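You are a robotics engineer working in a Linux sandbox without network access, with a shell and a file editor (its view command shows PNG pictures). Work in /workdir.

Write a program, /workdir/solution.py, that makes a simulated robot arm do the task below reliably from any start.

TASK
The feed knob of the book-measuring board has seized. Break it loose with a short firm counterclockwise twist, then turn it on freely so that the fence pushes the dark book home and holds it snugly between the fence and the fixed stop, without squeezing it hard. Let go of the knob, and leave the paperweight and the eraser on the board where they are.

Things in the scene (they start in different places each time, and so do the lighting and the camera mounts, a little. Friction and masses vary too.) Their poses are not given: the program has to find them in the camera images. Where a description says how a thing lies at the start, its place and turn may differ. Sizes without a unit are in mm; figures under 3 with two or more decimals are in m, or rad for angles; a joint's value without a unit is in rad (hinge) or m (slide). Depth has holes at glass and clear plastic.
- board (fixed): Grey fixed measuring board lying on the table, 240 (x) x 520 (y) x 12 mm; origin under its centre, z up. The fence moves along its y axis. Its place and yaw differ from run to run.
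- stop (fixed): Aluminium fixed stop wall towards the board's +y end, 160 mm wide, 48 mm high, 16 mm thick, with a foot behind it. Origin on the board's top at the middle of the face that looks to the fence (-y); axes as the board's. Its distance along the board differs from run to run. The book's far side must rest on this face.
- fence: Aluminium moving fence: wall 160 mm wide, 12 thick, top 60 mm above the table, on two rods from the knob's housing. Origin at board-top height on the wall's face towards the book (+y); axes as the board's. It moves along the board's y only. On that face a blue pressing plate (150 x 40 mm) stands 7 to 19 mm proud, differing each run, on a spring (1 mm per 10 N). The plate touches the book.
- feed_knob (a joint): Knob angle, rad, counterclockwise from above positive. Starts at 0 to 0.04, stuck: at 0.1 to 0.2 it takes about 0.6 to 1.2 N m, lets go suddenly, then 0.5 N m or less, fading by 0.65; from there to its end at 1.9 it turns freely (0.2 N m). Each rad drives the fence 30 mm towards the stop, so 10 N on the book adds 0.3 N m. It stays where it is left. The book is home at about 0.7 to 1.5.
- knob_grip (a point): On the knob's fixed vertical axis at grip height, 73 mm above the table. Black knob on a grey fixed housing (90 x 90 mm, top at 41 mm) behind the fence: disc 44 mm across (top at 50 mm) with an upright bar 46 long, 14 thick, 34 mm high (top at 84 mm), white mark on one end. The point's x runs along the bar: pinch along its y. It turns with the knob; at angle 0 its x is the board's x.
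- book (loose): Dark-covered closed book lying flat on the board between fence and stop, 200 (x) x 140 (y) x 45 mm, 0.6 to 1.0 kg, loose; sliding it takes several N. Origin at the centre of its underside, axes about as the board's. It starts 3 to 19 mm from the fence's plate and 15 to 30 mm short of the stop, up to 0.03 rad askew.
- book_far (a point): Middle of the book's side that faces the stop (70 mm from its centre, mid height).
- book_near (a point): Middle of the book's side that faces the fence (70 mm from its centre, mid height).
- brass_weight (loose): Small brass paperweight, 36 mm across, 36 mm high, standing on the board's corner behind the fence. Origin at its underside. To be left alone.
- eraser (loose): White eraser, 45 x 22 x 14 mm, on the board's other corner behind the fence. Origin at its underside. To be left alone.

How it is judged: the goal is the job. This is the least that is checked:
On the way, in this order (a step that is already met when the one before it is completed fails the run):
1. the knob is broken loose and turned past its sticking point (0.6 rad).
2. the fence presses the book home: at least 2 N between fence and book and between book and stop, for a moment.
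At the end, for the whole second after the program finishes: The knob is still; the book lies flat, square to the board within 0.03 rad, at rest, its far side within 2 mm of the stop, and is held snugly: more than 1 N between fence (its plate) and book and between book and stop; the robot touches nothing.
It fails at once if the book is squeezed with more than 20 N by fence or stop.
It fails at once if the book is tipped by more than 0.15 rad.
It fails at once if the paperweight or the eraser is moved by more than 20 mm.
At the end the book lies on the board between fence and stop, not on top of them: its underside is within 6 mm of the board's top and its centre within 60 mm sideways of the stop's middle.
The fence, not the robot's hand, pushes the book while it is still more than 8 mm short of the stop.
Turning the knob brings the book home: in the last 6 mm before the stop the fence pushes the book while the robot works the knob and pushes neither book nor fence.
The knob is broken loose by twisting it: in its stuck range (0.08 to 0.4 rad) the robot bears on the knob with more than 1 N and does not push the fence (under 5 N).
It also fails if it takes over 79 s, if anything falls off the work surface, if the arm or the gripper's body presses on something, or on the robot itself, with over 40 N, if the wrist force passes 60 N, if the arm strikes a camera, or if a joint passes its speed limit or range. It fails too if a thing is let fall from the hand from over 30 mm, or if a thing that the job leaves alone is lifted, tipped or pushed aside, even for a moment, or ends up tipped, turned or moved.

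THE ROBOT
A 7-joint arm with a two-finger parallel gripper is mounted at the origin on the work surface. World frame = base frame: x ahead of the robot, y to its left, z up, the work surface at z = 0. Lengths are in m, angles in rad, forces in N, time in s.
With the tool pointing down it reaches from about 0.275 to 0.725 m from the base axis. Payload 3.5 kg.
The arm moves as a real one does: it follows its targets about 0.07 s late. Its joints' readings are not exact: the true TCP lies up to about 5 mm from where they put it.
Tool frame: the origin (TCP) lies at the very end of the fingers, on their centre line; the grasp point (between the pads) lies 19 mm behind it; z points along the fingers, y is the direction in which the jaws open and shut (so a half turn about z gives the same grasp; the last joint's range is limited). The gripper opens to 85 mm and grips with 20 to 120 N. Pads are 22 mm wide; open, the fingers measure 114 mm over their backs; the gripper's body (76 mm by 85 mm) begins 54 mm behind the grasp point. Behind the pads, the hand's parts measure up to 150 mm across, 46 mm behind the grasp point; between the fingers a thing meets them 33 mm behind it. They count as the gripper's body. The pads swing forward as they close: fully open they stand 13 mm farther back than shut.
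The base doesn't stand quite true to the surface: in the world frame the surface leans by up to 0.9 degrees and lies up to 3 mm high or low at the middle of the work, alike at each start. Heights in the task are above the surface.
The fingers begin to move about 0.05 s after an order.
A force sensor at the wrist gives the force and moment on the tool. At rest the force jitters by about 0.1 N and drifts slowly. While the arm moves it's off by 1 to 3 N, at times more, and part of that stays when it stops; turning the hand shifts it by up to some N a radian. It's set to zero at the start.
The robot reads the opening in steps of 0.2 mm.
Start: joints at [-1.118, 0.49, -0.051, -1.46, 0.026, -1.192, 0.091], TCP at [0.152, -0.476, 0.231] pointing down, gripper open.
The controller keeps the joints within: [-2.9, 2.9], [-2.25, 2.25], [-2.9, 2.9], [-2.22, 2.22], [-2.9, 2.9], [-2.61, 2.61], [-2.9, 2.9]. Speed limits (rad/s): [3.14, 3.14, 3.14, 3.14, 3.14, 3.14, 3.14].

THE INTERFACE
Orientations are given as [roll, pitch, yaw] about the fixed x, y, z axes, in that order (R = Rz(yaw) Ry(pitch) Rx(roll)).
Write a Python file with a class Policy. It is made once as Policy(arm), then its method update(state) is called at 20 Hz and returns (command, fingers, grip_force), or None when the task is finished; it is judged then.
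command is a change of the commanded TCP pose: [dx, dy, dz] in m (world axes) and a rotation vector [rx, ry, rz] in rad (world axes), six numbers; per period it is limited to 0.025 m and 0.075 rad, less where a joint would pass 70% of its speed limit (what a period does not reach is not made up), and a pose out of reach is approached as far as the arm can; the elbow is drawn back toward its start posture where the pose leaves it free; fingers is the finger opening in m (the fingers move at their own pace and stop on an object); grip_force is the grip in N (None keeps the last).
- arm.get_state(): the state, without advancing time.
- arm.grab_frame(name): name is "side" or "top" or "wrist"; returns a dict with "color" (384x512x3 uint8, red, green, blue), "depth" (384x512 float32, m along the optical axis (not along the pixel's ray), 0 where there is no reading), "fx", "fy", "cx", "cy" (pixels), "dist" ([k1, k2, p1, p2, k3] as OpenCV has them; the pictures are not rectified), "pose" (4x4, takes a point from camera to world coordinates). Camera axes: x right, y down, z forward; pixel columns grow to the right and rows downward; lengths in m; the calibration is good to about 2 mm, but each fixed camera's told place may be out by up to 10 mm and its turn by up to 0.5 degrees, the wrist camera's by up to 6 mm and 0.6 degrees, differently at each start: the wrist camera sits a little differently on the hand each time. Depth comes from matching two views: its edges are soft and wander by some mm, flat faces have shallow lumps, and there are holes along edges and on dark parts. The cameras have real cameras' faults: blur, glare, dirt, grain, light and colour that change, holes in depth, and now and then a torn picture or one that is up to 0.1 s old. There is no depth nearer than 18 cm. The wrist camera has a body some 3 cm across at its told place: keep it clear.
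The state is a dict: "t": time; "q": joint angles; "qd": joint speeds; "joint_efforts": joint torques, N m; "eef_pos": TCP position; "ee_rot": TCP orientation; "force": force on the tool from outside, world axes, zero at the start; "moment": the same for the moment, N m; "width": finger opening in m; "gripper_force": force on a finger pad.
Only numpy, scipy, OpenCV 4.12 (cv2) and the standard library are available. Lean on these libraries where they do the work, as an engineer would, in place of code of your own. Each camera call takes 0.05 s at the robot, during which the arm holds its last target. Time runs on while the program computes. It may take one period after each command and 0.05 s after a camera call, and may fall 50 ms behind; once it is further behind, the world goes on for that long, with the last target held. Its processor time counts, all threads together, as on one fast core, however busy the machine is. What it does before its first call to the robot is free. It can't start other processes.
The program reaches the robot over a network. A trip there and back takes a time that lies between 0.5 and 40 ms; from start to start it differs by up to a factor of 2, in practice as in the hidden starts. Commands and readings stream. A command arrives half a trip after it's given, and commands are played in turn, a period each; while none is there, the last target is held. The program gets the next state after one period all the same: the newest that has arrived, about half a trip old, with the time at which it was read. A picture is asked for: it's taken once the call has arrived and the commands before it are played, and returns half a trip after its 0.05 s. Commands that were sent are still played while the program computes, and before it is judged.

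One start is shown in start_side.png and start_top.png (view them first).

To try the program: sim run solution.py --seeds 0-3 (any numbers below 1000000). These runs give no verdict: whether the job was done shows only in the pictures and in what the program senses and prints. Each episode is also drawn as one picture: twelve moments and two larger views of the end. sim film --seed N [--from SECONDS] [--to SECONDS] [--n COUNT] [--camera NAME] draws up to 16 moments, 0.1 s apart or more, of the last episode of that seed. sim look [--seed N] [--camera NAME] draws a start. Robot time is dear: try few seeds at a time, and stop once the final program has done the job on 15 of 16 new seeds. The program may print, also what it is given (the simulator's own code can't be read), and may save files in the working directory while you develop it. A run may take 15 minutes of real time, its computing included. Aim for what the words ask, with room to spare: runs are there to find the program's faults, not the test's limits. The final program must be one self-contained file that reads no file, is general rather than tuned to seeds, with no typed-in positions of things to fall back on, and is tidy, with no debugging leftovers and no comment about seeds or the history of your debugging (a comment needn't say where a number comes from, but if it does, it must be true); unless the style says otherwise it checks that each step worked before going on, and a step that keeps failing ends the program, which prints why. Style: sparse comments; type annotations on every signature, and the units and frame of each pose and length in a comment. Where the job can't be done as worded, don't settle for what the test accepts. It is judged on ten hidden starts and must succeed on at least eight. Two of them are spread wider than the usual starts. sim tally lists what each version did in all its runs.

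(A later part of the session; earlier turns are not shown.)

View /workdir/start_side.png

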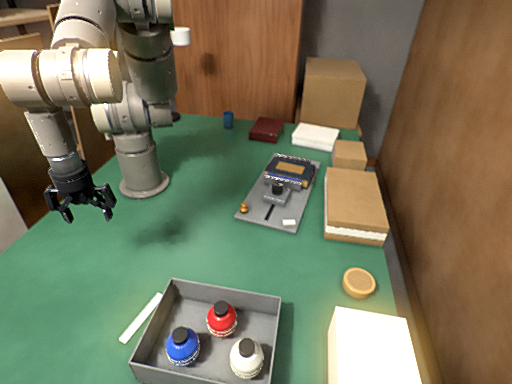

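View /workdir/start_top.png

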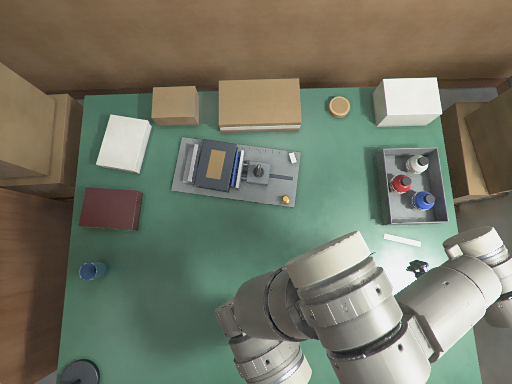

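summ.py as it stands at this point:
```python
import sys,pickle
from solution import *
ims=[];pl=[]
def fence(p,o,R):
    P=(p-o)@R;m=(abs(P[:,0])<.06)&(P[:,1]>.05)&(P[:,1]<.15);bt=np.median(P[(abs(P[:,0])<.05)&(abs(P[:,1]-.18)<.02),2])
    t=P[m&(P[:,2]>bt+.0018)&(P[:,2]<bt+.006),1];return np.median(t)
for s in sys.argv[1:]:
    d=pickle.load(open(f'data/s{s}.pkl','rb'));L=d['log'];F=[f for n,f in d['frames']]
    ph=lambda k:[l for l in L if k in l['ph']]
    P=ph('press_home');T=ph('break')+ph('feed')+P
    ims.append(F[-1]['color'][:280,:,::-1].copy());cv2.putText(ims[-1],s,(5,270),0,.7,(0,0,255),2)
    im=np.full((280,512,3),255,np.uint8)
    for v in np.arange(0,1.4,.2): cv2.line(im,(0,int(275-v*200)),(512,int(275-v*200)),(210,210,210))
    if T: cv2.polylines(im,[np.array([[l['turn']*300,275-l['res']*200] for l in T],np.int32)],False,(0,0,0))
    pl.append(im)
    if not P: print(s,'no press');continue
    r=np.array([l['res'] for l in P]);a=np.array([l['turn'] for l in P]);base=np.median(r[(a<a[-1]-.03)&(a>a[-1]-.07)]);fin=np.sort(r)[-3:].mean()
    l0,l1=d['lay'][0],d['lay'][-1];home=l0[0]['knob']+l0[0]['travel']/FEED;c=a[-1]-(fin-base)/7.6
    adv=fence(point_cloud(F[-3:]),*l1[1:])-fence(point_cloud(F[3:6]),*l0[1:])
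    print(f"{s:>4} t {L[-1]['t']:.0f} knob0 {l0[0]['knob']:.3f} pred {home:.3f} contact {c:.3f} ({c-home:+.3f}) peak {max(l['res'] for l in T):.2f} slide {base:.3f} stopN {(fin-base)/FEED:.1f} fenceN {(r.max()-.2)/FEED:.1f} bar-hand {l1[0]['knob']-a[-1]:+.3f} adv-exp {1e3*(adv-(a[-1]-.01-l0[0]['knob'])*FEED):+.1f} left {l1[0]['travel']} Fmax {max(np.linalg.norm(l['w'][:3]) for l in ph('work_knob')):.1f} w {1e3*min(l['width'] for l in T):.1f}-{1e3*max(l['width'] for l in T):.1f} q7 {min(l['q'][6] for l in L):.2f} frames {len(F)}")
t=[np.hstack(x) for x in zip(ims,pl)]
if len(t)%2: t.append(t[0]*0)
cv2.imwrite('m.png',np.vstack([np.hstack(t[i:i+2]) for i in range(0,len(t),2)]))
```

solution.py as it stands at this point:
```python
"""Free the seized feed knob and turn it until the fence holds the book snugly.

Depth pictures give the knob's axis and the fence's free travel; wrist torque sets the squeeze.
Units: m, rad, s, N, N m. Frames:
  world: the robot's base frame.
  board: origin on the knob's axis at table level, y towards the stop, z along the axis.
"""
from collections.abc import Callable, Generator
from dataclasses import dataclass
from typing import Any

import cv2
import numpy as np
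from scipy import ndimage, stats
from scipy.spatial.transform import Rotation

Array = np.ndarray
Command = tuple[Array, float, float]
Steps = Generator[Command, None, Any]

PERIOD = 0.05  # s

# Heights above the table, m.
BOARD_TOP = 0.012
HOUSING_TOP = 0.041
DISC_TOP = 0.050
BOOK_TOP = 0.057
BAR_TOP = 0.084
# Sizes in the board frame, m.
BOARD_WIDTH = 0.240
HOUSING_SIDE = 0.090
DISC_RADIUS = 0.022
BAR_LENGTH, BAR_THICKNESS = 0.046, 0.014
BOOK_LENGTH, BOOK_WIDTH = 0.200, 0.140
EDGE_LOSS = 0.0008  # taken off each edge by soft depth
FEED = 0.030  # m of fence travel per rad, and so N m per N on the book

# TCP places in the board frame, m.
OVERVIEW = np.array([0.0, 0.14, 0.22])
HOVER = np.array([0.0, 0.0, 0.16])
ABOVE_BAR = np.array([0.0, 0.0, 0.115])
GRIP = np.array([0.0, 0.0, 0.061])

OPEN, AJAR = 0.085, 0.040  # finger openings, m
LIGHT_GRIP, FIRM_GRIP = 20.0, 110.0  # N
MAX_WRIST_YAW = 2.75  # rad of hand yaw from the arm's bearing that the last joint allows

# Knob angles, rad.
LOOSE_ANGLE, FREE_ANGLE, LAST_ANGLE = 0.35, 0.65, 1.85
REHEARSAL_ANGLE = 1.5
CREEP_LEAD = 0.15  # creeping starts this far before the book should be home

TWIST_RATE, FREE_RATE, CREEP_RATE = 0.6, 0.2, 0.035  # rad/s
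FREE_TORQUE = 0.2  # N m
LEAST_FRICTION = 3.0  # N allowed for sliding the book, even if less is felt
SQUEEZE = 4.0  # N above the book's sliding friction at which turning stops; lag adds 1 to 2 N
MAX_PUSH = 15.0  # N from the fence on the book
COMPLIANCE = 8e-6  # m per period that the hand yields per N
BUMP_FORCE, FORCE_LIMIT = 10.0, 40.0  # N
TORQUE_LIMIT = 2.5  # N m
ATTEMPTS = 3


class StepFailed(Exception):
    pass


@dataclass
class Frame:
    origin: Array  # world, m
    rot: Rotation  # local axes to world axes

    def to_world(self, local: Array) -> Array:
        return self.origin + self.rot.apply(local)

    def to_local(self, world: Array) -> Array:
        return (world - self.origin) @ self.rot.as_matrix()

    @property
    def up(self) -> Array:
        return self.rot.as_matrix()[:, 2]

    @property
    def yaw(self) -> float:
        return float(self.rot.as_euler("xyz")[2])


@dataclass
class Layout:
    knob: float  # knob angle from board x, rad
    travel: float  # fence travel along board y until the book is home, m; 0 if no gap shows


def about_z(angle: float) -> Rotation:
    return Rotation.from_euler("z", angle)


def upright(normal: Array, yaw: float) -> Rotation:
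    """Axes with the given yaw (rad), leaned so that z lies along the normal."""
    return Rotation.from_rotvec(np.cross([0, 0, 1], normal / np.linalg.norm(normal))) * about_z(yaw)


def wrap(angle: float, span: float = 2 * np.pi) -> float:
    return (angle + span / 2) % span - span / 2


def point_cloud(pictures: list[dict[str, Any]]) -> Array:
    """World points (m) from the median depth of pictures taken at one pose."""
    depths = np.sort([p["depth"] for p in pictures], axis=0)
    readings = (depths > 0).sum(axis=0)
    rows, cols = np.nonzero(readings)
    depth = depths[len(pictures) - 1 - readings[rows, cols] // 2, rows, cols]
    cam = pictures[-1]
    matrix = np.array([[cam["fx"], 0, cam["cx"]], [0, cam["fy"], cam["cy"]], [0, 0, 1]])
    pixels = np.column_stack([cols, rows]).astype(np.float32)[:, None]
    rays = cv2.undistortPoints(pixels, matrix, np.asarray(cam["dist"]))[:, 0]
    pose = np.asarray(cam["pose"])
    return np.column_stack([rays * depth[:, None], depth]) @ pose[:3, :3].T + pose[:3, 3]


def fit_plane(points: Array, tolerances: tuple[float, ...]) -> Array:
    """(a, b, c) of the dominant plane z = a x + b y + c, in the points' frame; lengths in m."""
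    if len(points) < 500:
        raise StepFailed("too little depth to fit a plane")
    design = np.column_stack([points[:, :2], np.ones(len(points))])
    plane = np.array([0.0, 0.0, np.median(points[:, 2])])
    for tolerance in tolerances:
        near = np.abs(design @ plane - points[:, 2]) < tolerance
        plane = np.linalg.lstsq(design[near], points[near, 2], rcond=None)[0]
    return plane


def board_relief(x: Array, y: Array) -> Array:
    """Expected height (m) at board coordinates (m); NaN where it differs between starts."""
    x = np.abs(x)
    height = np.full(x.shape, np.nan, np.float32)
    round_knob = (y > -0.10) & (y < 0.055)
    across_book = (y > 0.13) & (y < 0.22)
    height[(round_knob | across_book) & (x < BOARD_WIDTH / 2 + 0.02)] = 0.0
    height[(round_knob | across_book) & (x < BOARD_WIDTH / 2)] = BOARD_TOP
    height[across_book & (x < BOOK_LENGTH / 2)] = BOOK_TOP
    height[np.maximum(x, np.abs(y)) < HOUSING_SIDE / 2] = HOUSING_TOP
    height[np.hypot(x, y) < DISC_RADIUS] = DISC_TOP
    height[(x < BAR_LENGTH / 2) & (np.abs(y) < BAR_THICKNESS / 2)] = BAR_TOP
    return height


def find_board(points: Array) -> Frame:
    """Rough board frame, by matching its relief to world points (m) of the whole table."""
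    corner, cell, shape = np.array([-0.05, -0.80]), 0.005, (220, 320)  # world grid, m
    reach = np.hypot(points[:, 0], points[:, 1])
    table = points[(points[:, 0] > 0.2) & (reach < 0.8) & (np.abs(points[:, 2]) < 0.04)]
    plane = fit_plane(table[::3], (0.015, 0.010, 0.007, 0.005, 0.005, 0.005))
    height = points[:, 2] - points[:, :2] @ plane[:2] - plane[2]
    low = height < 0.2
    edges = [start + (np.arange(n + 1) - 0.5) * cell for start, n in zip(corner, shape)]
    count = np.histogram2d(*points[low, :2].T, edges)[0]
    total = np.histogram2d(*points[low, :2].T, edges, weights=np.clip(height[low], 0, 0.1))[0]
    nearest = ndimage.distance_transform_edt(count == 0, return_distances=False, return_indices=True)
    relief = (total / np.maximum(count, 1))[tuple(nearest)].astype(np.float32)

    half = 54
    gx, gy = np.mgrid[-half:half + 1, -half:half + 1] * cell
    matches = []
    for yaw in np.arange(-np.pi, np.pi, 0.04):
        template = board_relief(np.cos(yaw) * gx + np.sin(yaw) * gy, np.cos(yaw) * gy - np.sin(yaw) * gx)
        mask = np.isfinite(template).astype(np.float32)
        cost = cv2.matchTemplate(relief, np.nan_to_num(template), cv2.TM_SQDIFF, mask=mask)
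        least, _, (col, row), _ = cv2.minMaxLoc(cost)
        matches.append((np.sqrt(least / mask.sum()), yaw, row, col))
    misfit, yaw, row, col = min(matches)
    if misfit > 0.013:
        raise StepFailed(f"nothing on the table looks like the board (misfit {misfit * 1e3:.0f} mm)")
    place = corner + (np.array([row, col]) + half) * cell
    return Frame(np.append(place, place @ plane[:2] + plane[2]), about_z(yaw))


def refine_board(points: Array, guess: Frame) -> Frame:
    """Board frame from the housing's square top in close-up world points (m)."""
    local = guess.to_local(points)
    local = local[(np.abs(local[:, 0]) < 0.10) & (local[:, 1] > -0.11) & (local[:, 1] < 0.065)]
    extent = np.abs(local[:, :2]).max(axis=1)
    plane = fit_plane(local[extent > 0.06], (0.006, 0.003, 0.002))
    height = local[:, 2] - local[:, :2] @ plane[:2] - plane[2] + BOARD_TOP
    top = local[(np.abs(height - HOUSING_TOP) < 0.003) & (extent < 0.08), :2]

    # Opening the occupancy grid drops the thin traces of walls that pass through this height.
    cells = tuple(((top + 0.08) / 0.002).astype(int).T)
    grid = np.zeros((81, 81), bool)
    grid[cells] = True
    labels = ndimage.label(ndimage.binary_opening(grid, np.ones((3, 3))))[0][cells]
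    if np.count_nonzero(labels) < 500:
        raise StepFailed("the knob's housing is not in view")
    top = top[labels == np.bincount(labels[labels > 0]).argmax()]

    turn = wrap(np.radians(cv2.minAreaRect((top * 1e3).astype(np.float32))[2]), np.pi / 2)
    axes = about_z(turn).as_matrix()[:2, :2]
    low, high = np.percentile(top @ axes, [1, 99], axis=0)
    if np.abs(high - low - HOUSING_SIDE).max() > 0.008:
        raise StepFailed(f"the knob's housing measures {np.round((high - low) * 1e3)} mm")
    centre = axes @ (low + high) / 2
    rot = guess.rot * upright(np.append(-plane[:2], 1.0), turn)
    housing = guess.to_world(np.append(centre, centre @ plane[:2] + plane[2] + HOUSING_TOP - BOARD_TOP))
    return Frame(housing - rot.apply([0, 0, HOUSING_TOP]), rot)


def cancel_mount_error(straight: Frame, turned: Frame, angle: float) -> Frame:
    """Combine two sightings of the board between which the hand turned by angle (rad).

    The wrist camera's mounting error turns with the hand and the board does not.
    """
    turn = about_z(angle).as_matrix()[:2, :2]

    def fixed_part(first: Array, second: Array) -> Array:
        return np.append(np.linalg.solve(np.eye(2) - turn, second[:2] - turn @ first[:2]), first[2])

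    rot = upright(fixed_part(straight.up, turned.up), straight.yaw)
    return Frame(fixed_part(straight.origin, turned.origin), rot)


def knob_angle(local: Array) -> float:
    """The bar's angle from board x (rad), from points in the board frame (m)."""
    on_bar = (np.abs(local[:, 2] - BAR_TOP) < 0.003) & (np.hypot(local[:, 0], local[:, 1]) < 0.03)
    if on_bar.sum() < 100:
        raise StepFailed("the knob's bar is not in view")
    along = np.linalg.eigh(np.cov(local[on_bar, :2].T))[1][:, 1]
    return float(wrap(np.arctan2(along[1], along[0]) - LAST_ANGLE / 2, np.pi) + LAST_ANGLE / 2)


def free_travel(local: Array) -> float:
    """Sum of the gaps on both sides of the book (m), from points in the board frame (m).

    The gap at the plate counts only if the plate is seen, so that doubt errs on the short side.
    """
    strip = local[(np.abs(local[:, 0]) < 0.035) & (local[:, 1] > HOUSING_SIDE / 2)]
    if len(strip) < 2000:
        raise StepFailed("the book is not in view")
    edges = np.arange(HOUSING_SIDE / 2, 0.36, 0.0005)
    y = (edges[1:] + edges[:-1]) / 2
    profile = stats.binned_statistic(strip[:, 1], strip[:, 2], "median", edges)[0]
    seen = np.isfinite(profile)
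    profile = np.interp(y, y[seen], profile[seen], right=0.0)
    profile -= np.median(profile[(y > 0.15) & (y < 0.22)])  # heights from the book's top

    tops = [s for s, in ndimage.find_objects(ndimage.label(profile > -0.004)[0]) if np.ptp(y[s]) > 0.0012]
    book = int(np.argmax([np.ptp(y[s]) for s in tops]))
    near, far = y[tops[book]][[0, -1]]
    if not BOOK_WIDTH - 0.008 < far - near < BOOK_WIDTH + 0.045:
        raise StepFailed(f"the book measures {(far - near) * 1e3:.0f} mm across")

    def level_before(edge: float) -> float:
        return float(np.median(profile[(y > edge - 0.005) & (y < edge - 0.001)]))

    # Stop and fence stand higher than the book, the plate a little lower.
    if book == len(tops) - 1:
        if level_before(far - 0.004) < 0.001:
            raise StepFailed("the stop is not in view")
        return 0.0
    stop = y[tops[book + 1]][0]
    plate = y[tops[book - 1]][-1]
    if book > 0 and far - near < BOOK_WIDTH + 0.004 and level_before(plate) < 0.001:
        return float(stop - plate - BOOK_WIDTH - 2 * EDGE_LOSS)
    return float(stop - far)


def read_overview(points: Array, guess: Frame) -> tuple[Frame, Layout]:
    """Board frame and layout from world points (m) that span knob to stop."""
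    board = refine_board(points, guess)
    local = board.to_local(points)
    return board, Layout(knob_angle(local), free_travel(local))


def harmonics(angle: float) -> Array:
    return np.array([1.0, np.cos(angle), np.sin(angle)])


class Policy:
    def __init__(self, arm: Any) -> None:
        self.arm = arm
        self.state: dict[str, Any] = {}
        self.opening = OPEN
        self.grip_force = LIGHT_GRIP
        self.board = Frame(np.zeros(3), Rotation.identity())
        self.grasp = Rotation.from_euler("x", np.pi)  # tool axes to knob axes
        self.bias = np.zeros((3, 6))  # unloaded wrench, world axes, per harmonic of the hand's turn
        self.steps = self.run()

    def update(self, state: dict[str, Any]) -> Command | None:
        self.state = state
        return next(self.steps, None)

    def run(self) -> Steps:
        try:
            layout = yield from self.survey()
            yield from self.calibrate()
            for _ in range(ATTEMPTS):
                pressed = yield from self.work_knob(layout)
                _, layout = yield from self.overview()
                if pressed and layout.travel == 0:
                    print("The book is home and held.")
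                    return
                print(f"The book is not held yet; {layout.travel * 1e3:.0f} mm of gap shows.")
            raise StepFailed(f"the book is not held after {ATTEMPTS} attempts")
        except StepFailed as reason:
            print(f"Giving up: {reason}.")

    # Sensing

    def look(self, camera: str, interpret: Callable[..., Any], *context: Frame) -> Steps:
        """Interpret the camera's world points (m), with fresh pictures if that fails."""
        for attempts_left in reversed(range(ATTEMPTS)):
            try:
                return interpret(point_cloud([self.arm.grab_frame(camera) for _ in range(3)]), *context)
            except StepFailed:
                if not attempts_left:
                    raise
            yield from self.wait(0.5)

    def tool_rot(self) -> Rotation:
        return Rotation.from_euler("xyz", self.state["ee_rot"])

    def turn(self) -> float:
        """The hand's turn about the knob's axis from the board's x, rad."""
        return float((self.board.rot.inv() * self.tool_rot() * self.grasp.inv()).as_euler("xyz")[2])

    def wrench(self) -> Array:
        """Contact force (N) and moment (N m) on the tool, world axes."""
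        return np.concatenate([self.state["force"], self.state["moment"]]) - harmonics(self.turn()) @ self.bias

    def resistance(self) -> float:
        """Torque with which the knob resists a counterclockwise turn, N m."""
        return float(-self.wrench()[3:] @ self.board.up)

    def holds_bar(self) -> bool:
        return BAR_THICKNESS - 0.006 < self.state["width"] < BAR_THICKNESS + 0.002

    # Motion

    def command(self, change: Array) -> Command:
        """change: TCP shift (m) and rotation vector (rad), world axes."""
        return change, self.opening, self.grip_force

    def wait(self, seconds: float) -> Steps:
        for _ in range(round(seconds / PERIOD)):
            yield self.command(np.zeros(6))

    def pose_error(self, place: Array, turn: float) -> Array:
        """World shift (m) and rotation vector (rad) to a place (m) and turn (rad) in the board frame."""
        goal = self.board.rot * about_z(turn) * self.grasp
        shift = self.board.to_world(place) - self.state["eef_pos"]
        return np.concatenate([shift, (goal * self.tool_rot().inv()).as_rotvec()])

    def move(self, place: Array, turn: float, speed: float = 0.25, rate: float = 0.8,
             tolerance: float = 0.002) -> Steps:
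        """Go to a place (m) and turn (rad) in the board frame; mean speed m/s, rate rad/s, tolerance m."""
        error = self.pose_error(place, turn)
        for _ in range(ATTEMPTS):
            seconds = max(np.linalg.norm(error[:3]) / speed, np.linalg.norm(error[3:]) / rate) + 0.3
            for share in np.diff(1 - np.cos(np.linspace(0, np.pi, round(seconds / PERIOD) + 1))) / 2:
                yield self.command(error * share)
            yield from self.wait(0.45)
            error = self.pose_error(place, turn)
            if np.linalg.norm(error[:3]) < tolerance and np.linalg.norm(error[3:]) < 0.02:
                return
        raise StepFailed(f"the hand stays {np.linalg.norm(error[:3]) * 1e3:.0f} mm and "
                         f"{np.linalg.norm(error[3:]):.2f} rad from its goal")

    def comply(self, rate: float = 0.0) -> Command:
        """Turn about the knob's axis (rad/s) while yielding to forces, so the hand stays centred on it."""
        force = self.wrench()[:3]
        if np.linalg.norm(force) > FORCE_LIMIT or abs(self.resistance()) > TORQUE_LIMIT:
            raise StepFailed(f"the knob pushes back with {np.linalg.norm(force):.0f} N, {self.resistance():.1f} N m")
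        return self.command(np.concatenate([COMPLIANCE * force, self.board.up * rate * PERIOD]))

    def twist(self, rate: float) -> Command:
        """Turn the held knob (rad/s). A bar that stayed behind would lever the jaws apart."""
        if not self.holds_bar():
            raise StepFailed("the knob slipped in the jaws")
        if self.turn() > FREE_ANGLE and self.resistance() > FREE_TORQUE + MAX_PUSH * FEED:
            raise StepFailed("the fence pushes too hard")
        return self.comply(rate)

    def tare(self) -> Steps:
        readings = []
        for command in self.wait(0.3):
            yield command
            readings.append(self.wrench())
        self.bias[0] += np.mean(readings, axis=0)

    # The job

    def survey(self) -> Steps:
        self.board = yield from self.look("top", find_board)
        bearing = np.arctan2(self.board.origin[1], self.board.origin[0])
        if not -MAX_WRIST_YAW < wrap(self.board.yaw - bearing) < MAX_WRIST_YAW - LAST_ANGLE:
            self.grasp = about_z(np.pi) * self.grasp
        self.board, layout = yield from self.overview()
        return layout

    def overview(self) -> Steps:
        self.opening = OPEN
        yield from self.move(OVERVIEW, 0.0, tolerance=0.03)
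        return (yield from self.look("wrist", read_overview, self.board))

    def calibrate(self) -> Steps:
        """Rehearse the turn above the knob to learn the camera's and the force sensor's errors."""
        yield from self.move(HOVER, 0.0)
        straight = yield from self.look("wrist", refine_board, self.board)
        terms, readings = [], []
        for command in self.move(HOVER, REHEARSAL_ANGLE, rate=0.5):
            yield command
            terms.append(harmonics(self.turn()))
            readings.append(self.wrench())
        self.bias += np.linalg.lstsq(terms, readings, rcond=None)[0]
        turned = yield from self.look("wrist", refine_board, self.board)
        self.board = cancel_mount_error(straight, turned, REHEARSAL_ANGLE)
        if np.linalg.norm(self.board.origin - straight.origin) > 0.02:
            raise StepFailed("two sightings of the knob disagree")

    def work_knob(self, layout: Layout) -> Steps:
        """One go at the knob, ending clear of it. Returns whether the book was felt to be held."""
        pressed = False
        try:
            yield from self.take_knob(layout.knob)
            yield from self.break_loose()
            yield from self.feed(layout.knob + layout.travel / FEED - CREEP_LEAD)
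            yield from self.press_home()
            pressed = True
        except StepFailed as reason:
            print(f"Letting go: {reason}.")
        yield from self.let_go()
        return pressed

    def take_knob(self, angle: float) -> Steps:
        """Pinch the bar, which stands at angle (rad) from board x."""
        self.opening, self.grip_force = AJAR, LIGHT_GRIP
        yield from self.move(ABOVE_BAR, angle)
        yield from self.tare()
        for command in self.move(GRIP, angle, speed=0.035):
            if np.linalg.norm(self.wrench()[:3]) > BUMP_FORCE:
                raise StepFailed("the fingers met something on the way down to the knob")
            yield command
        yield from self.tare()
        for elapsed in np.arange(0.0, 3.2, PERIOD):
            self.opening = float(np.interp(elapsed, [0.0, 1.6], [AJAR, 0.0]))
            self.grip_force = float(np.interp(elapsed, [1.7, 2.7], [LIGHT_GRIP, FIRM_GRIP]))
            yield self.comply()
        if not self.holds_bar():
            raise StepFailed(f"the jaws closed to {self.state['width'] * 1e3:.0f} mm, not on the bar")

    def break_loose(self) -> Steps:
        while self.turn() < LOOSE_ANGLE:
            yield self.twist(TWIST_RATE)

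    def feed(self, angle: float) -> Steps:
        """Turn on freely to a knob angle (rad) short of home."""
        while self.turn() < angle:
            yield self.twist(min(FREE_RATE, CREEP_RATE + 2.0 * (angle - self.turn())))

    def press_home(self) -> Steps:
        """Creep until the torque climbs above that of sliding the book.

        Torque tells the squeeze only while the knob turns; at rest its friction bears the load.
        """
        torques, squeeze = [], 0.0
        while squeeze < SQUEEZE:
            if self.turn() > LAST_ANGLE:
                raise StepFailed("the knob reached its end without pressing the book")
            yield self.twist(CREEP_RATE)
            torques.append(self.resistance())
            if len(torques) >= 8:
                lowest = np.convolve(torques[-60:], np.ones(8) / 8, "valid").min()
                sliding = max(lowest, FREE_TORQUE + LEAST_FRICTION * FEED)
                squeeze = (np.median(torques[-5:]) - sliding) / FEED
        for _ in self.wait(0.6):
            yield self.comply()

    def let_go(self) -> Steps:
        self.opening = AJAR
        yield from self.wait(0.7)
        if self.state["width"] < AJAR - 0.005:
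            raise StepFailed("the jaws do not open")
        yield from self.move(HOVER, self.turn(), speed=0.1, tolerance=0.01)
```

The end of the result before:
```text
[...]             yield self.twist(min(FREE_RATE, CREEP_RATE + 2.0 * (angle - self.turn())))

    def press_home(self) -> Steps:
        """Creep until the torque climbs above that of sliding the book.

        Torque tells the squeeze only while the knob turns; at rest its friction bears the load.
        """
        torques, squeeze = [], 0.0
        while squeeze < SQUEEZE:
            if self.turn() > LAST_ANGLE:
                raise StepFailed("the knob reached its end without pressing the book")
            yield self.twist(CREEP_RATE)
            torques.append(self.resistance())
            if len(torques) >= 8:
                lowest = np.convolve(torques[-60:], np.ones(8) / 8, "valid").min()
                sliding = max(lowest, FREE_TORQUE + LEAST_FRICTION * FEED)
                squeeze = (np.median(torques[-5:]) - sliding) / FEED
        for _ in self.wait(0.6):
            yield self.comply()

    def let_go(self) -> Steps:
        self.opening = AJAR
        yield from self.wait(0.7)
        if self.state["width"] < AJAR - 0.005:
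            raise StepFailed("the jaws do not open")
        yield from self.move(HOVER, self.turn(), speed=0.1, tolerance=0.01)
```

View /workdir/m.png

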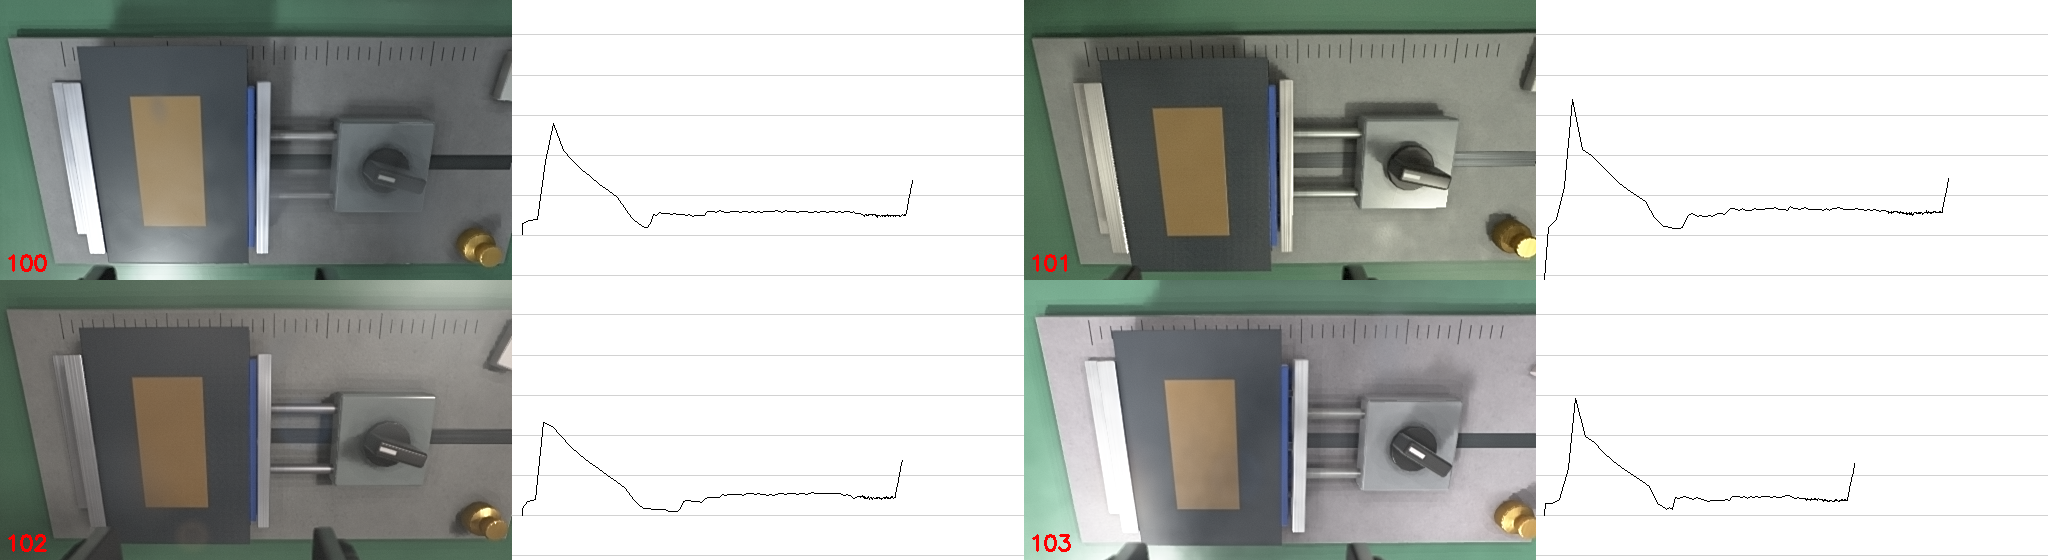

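```bash
cd /workdir; cat > stress.py <<'E'
import pickle,numpy as np,types,sys
src=open('solution.py').read().replace("    if misfit > 0.013:","    INFO[:]=[misfit,min(m[0] for m in matches if abs(wrap(m[1]-yaw))>.5)]\n    if misfit > 0.013:")+"\nINFO=[0,0]\n"
def load(s,n):
    m=types.ModuleType(n);sys.modules[n]=m;exec(s,m.__dict__);return m
V={'m20':load(src,'a'),'m10':load(src.replace('BOARD_WIDTH / 2 + 0.02','BOARD_WIDTH / 2 + 0.01'),'c'),'m0':load(src.replace('BOARD_WIDTH / 2 + 0.02','BOARD_WIDTH / 2'),'b')}
S=V['m20'];rng=np.random.default_rng(0)
for s in (0,1,3,4,9,101,102):
    d=pickle.load(open(f'data/s{s}.pkl','rb'));F=[f for n,f in d['frames']];b=S.Frame(d['board'][0],S.Rotation.from_matrix(d['board'][1]))
    p=S.point_cloud(F[:3]);l=b.to_local(p)
    box=p.copy();box[(l[:,0]>.127)&(l[:,0]<.3)&(abs(l[:,1]-.05)<.15),2]=.12
    occ=p[~((l[:,0]<-.05)&(l[:,1]<.05))]
    for n,m in V.items():
        o=[]
        for q in (p,box,occ):
            try: g=m.find_board(q);r=f"{np.linalg.norm((g.origin-b.origin)[:2])*1e3:3.0f}mm {g.yaw-b.yaw:+.2f}"
            except m.StepFailed: r='FAIL       '
            o.append(f"{r} ({m.INFO[0]*1e3:4.1f}/{m.INFO[1]*1e3:4.1f})")
        print(s,n,*o,sep='\t')
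    out=[]
    for k in range(8):
        g=S.Frame(b.origin+rng.uniform(-.018,.018,3)*[1,1,.5],b.rot*S.about_z(rng.uniform(-.12,.12)))
        hole=S.ndimage.gaussian_filter(rng.normal(size=(384,512)),2);hole=hole>np.quantile(hole,1 if k<4 else .7)
        fs=[dict(f,depth=np.where(hole&(F[3]['color'].mean(2)<100),0,f['depth'])) for f in F[3:6]]
        try: L=S.read_overview(S.point_cloud(fs),g)[1];out.append(f"{L.knob:+.2f}/{L.travel*1e3:.1f}")
        except S.StepFailed as e: out.append(str(e))
    print('   ',out)
E
python3 stress.py
```

```text
0	m20	  2mm -0.06 ( 6.0/15.2)	FAIL        (15.5/16.5)	  2mm -0.06 ( 6.3/15.2)
0	m10	  2mm -0.06 ( 6.2/15.7)	  6mm -0.02 (12.1/17.0)	  2mm -0.06 ( 6.4/15.6)
0	m0	  2mm -0.06 ( 6.2/16.1)	  7mm -0.02 ( 8.3/16.8)	  2mm -0.06 ( 6.3/16.0)
    ['+0.02/34.9', '+0.03/34.9', '+0.03/34.9', '+0.03/34.9', '+0.01/34.9', '+0.02/34.9', '+0.05/34.9', '+0.02/34.9']
1	m20	 16mm -0.02 ( 5.7/14.7)	 23mm -0.02 ( 9.6/15.6)	 20mm -0.02 ( 8.1/14.7)
1	m10	 16mm -0.02 ( 5.9/15.3)	 20mm -0.02 ( 6.2/15.3)	 20mm -0.02 ( 8.4/15.3)
1	m0	 16mm -0.02 ( 6.0/15.8)	 16mm -0.02 ( 6.0/15.8)	 20mm -0.02 ( 8.5/15.8)
    ['+0.05/25.9', '+0.05/25.9', '+0.05/25.9', '+0.02/26.4', "the knob's housing measures [43. 38.] mm", "the knob's housing measures [85. 81.] mm", '+0.07/25.4', '+0.07/25.9']
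3	m20	  7mm +0.01 ( 5.9/15.1)	 16mm +0.01 ( 9.3/15.1)	  7mm +0.01 ( 7.6/15.1)
3	m10	  7mm +0.01 ( 6.1/15.6)	  7mm +0.01 ( 6.4/15.6)	  7mm +0.01 ( 7.7/15.6)
3	m0	  6mm +0.05 ( 6.1/16.2)	  6mm +0.05 ( 6.1/16.2)	  6mm +0.05 ( 7.5/16.2)
    ['+0.02/34.9', '+0.02/34.9', '+0.02/34.9', '+0.02/34.4', '+0.01/34.9', '+0.04/34.9', '+0.01/34.9', '+0.02/34.9']
4	m20	  7mm +0.01 ( 5.6/15.4)	 17mm -0.03 ( 8.2/15.9)	 17mm -0.03 ( 8.6/15.4)
4	m10	  7mm +0.01 ( 5.8/15.9)	  7mm +0.01 ( 5.8/15.9)	 17mm -0.03 ( 8.9/16.0)
4	m0	  7mm +0.01 ( 5.9/16.6)	  7mm +0.01 ( 5.9/16.6)	 17mm -0.03 ( 9.0/16.6)
    ['+0.03/36.9', '+0.02/36.4', '+0.04/36.9', '+0.04/36.9', '+0.04/36.9', '+0.04/36.9', '+0.06/36.9', '+0.01/36.9']
9	m20	  9mm -0.08 ( 6.4/14.7)	FAIL        (16.5/17.4)	  9mm -0.08 ( 6.7/14.7)
9	m10	  9mm -0.08 ( 6.5/15.2)	FAIL        (14.5/16.7)	  9mm -0.08 ( 6.8/15.2)
9	m0	  9mm -0.08 ( 6.5/15.7)	  7mm -0.04 (10.3/16.8)	  9mm -0.08 ( 6.6/15.7)
    ['+0.02/30.4', '+0.03/30.4', '+0.04/30.4', '+0.02/30.4', '+0.01/30.4', '+0.02/30.4', '+0.01/30.4', '+0.03/30.4']
101	m20	  5mm -0.00 ( 5.7/15.3)	 14mm -0.00 (11.0/16.7)	  5mm -0.00 ( 7.0/15.3)
101	m10	  5mm -0.00 ( 5.9/15.8)	  5mm -0.00 ( 6.6/16.3)	  5mm -0.00 ( 7.2/15.8)
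101	m0	  5mm -0.00 ( 6.1/16.3)	  5mm -0.00 ( 6.0/16.3)	  5mm -0.00 ( 7.2/16.3)
    ['+0.02/39.4', '+0.03/39.4', '+0.03/39.4', '+0.03/39.4', '+0.04/39.4', '+0.03/38.9', '+0.04/39.4', '+0.03/39.4']
102	m20	  9mm -0.03 ( 5.8/14.9)	FAIL        (15.3/16.8)	  9mm -0.03 ( 5.9/14.9)
102	m10	  9mm -0.03 ( 6.0/15.5)	  8mm +0.01 (11.6/17.4)	  9mm -0.03 ( 6.1/15.5)
102	m0	  9mm -0.03 ( 6.0/16.1)	  9mm +0.01 ( 7.4/16.7)	  9mm -0.03 ( 6.0/16.0)
    ['+0.04/37.4', '+0.04/37.9', '+0.04/37.9', '+0.04/37.9', '+0.07/37.9', '+0.04/37.9', '+0.06/37.9', '+0.01/37.4']
```

```bash
cd /workdir; python3 - <<'E'
s=open('solution.py').read()
def rep(a,b):
    global s
    assert s.count(a)==1,a;s=s.replace(a,b)
rep("    height[(round_knob | across_book) & (x < BOARD_WIDTH / 2 + 0.02)] = 0.0\n","")
rep("    # Opening the occupancy grid drops the thin traces of walls that pass through this height.","    # Closing bridges depth holes; opening drops the thin traces of walls that pass this height.")
rep("    labels = ndimage.label(ndimage.binary_opening(grid, np.ones((3, 3))))[0][cells]\n","    grid = ndimage.binary_opening(ndimage.binary_closing(grid, np.ones((5, 5))), np.ones((5, 5)))\n    labels = ndimage.label(grid)[0][cells]\n")
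rep("MAX_WRIST_YAW = 2.75  # rad of hand yaw from the arm's bearing that the last joint allows","WRIST_RANGE = 2.8  # rad, usable range of the last joint either way")
rep("        if not -MAX_WRIST_YAW < wrap(self.board.yaw - bearing) < MAX_WRIST_YAW - LAST_ANGLE:","        # The last joint makes up the hand's yaw from the arm's bearing; flip the grasp if it would run out.\n        if not -WRIST_RANGE < wrap(self.board.yaw - bearing) < WRIST_RANGE - LAST_ANGLE:")
rep('''            raise StepFailed("the fence pushes too hard")
''','''            raise StepFailed("the fence pushes too hard")
        if self.state["q"][6] < -WRIST_RANGE:
            raise StepFailed("the wrist can turn no further")
''')
rep('''            yield self.comply()

    def let_go''','''            yield self.comply()
            torques.append(self.resistance())
        print(f"The torque rose from {lowest:.2f} to {max(torques[-16:]):.2f} N m at {self.turn():.2f} rad.")

    def let_go''')
rep('''        pressed = False
''','''        home = layout.knob + layout.travel / FEED  # knob angle, rad
        print(f"The book should be home at {home:.2f} rad.")
        pressed = False
''')
rep("self.feed(layout.knob + layout.travel / FEED - CREEP_LEAD)","self.feed(home - CREEP_LEAD)")
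rep("    half = 54\n","    half = 54  # cells from the template's centre to its edge\n")
open('solution.py','w').write(s)
E
python3 stress.py | grep -v -e m20 -e m10; sim run solution.py --seeds 200-203
```

```text
0	m0	  2mm -0.06 ( 6.2/16.1)	  7mm -0.02 ( 8.3/16.8)	  2mm -0.06 ( 6.3/16.0)
    ['+0.03/34.9', '+0.02/34.9', '+0.02/34.9', '+0.03/34.9', '+0.01/34.9', '+0.02/34.9', '+0.05/34.9', '+0.02/34.9']
1	m0	 16mm -0.02 ( 6.0/15.8)	 16mm -0.02 ( 6.0/15.8)	 20mm -0.02 ( 8.5/15.8)
    ['+0.05/25.4', '+0.05/25.4', '+0.05/25.4', '+0.02/26.4', '+0.03/25.4', '+0.03/25.4', '+0.05/25.4', '+0.06/25.9']
3	m0	  6mm +0.05 ( 6.1/16.2)	  6mm +0.05 ( 6.1/16.2)	  6mm +0.05 ( 7.5/16.2)
    ['+0.02/34.4', '+0.02/34.4', '+0.02/34.4', '+0.02/34.4', '+0.01/34.4', '+0.04/34.4', '+0.01/34.4', '+0.02/34.4']
4	m0	  7mm +0.01 ( 5.9/16.6)	  7mm +0.01 ( 5.9/16.6)	 17mm -0.03 ( 9.0/16.6)
    ['+0.03/36.9', '+0.02/36.4', '+0.05/36.9', '+0.03/36.9', '+0.04/36.4', '+0.04/36.9', '+0.06/36.9', '+0.01/36.9']
9	m0	  9mm -0.08 ( 6.5/15.7)	  7mm -0.04 (10.3/16.8)	  9mm -0.08 ( 6.6/15.7)
    ['+0.02/30.4', '+0.02/30.4', '+0.03/30.4', '+0.02/30.4', '+0.04/30.9', '+0.04/30.9', '+0.01/30.4', '+0.03/30.4']
101	m0	  5mm -0.00 ( 6.1/16.3)	  5mm -0.00 ( 6.0/16.3)	  5mm -0.00 ( 7.2/16.3)
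    ['+0.02/38.9', '+0.03/39.4', '+0.03/39.4', '+0.03/39.4', '+0.04/39.4', '+0.03/38.9', '+0.04/38.9', '+0.03/38.9']
102	m0	  9mm -0.03 ( 6.0/16.1)	  9mm +0.01 ( 7.4/16.7)	  9mm -0.03 ( 6.0/16.0)
    ['+0.04/37.9', '+0.04/37.9', '+0.04/37.9', '+0.04/37.9', '+0.06/37.9', '+0.05/37.9', '+0.06/37.9', '+0.01/37.9']
seed 200: ran (32.5 s, 0.59 s of it while the program computed)
  peaks (forces smoothed over 0.04 s; joint_speed as a share of its limit): {'wrist_N': 10.14, 'joint_speed': 0.37}
  printed:
    The book should be home at 0.98 rad.
    The torque rose from 0.29 to 0.47 N m at 0.98 rad.
    The book is home and held.
seed 201: ran (33.77 s, 0.61 s of it while the program computed)
  peaks (forces smoothed over 0.04 s; joint_speed as a share of its limit): {'wrist_N': 9.23, 'joint_speed': 0.37}
  printed:
    The book should be home at 1.12 rad.
    The torque rose from 0.31 to 0.48 N m at 1.15 rad.
    The book is home and held.
seed 202: ran (31.34 s, 0.6 s of it while the program computed)
  peaks (forces smoothed over 0.04 s; joint_speed as a share of its limit): {'wrist_N': 10.67, 'joint_speed': 0.35}
  printed:
    The book should be home at 0.86 rad.
    The torque rose from 0.29 to 0.47 N m at 0.86 rad.
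    The book is home and held.
seed 203: ran (33.63 s, 0.66 s of it while the program computed)
  peaks (forces smoothed over 0.04 s; joint_speed as a share of its limit): {'wrist_N': 10.55, 'joint_speed': 0.38}
  printed:
    The book should be home at 1.17 rad.
    The torque rose from 0.27 to 0.47 N m at 1.16 rad.
    The book is home and held.
seed 200 drawn, picture: /workdir/pics/film_22_200.png
seed 201 drawn, picture: /workdir/pics/film_22_201.png
seed 202 drawn, picture: /workdir/pics/film_22_202.png
seed 203 drawn, picture: /workdir/pics/film_22_203.png
4 run
```

```bash
cd /workdir; sim run solution.py --seeds 204-209 | grep -v -e drawn -e printed
```

```text
seed 204: ran (32.51 s, 0.6 s of it while the program computed)
  peaks (forces smoothed over 0.04 s; joint_speed as a share of its limit): {'wrist_N': 11.0, 'joint_speed': 0.39}
    The book should be home at 0.91 rad.
    The torque rose from 0.30 to 0.49 N m at 0.94 rad.
    The book is home and held.
seed 205: ran (32.57 s, 0.67 s of it while the program computed)
  peaks (forces smoothed over 0.04 s; joint_speed as a share of its limit): {'wrist_N': 11.77, 'joint_speed': 0.39}
    The book should be home at 1.10 rad.
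    The torque rose from 0.31 to 0.47 N m at 1.10 rad.
    The book is home and held.
seed 206: ran (33.66 s, 0.63 s of it while the program computed)
  peaks (forces smoothed over 0.04 s; joint_speed as a share of its limit): {'wrist_N': 11.92, 'joint_speed': 0.39}
    The book should be home at 1.08 rad.
    The torque rose from 0.32 to 0.49 N m at 1.09 rad.
    The book is home and held.
seed 207: ran (34.25 s, 0.57 s of it while the program computed)
  peaks (forces smoothed over 0.04 s; joint_speed as a share of its limit): {'wrist_N': 10.82, 'joint_speed': 0.38}
    The book should be home at 1.10 rad.
    The torque rose from 0.30 to 0.46 N m at 1.13 rad.
    The book is home and held.
seed 208: ran (33.93 s, 0.62 s of it while the program computed)
  peaks (forces smoothed over 0.04 s; joint_speed as a share of its limit): {'wrist_N': 11.31, 'joint_speed': 0.38}
    The book should be home at 1.02 rad.
    The torque rose from 0.31 to 0.50 N m at 1.06 rad.
    The book is home and held.
seed 209: ran (33.28 s, 0.62 s of it while the program computed)
  peaks (forces smoothed over 0.04 s; joint_speed as a share of its limit): {'wrist_N': 12.04, 'joint_speed': 0.39}
    The book should be home at 1.14 rad.
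    The torque rose from 0.32 to 0.48 N m at 1.14 rad.
    The book is home and held.
6 run
```

```bash
cd /workdir; sim tally | tail -3; ls pics | grep -E '_2[01][0-9]\.png'
```

```text
version 7, t1.py: 1 runs, on seeds 5; peak wrist force 12 N, highest fall 0 mm, largest shift of a thing to be left alone 0 mm
version 8, dbg.py: 4 runs, on seeds 100-103; peak wrist force 12 N, highest fall 0 mm, largest shift of a thing to be left alone 0 mm
version 9, solution.py as it stands: 10 runs, on seeds 200-209; peak wrist force 12 N, highest fall 0 mm, largest shift of a thing to be left alone 0 mm
film_22_200.png
film_22_201.png
film_22_202.png
film_22_203.png
film_28_204.png
film_28_205.png
film_28_206.png
film_28_207.png
film_28_208.png
film_28_209.png
```

```bash
cd /workdir; sim run solution.py --seeds 210-215 | grep -v -e drawn -e printed; sim tally; python3 - <<'E'
import cv2,glob,numpy as np
t=[]
for s in range(200,216):
    im=cv2.imread(glob.glob(f'pics/film_*_{s}.png')[-1])[675:1015,:600].copy();cv2.putText(im,str(s),(260,330),0,.8,(0,0,255),2);t.append(cv2.resize(im,(480,272),interpolation=cv2.INTER_AREA))
cv2.imwrite('m.png',np.vstack([np.hstack(t[i:i+4]) for i in range(0,16,4)]))
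E
```

View /workdir/m.png

```text
seed 210: ran (31.63 s, 0.66 s of it while the program computed)
  peaks (forces smoothed over 0.04 s; joint_speed as a share of its limit): {'wrist_N': 10.64, 'joint_speed': 0.39}
    The book should be home at 0.89 rad.
    The torque rose from 0.30 to 0.47 N m at 0.90 rad.
    The book is home and held.
seed 211: ran (35.17 s, 0.62 s of it while the program computed)
  peaks (forces smoothed over 0.04 s; joint_speed as a share of its limit): {'wrist_N': 11.37, 'joint_speed': 0.37}
    The book should be home at 1.36 rad.
    The torque rose from 0.29 to 0.46 N m at 1.40 rad.
    The book is home and held.
seed 212: ran (33.41 s, 0.63 s of it while the program computed)
  peaks (forces smoothed over 0.04 s; joint_speed as a share of its limit): {'wrist_N': 9.94, 'joint_speed': 0.37}
    The book should be home at 1.14 rad.
    The torque rose from 0.28 to 0.46 N m at 1.14 rad.
    The book is home and held.
seed 213: ran (33.88 s, 0.67 s of it while the program computed)
  peaks (forces smoothed over 0.04 s; joint_speed as a share of its limit): {'wrist_N': 10.78, 'joint_speed': 0.38}
    The book should be home at 1.05 rad.
    The torque rose from 0.32 to 0.48 N m at 1.08 rad.
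    The book is home and held.
seed 214: ran (32.14 s, 0.68 s of it while the program computed)
  peaks (forces smoothed over 0.04 s; joint_speed as a share of its limit): {'wrist_N': 11.04, 'joint_speed': 0.38}
    The book should be home at 0.90 rad.
    The torque rose from 0.28 to 0.47 N m at 0.91 rad.
    The book is home and held.
seed 215: ran (32.92 s, 0.63 s of it while the program computed)
  peaks (forces smoothed over 0.04 s; joint_speed as a share of its limit): {'wrist_N': 10.36, 'joint_speed': 0.36}
    The book should be home at 1.15 rad.
    The torque rose from 0.28 to 0.48 N m at 1.15 rad.
    The book is home and held.
6 run
version 1, probe0.py: 4 runs, on seeds 0-3; peak wrist force 0 N, highest fall 0 mm, largest shift of a thing to be left alone 0 mm
version 2, probe1.py: 2 runs, on seeds 6,11; peak wrist force 2 N, highest fall 0 mm, largest shift of a thing to be left alone 0 mm
version 3, dbg.py: 1 runs, on seeds 0; peak wrist force 13 N, highest fall 0 mm, largest shift of a thing to be left alone 0 mm
version 4, dbg.py: 4 runs, on seeds 1-4; peak wrist force 13 N, highest fall 0 mm, largest shift of a thing to be left alone 0 mm
version 5, t1.py: 1 runs, on seeds 5; peak wrist force 14 N, highest fall 0 mm, largest shift of a thing to be left alone 0 mm
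version 6, t2.py: 1 runs, on seeds 9; peak wrist force 13 N, highest fall 0 mm, largest shift of a thing to be left alone 0 mm
version 7, t1.py: 1 runs, on seeds 5; peak wrist force 12 N, highest fall 0 mm, largest shift of a thing to be left alone 0 mm
version 8, dbg.py: 4 runs, on seeds 100-103; peak wrist force 12 N, highest fall 0 mm, largest shift of a thing to be left alone 0 mm
version 9, solution.py as it stands: 16 runs, on seeds 200-215; peak wrist force 12 N, highest fall 0 mm, largest shift of a thing to be left alone 0 mm
```

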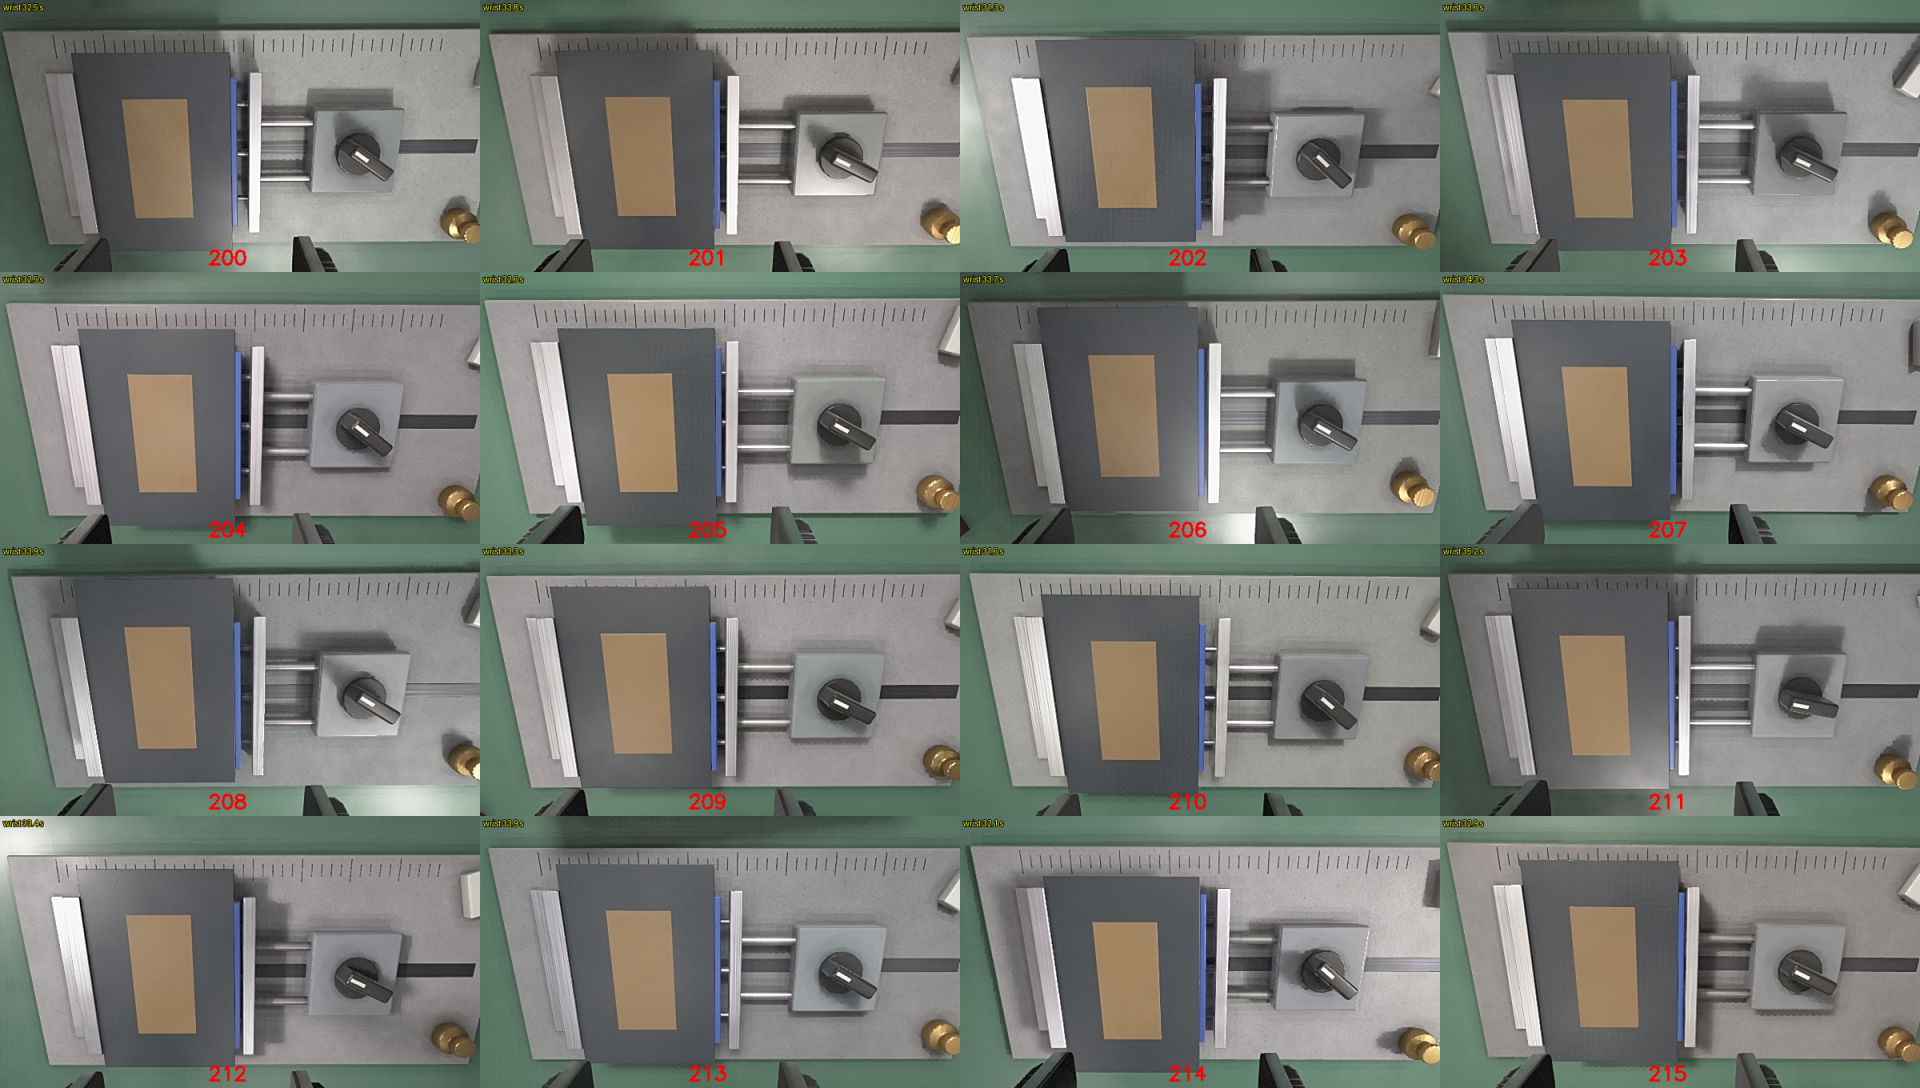

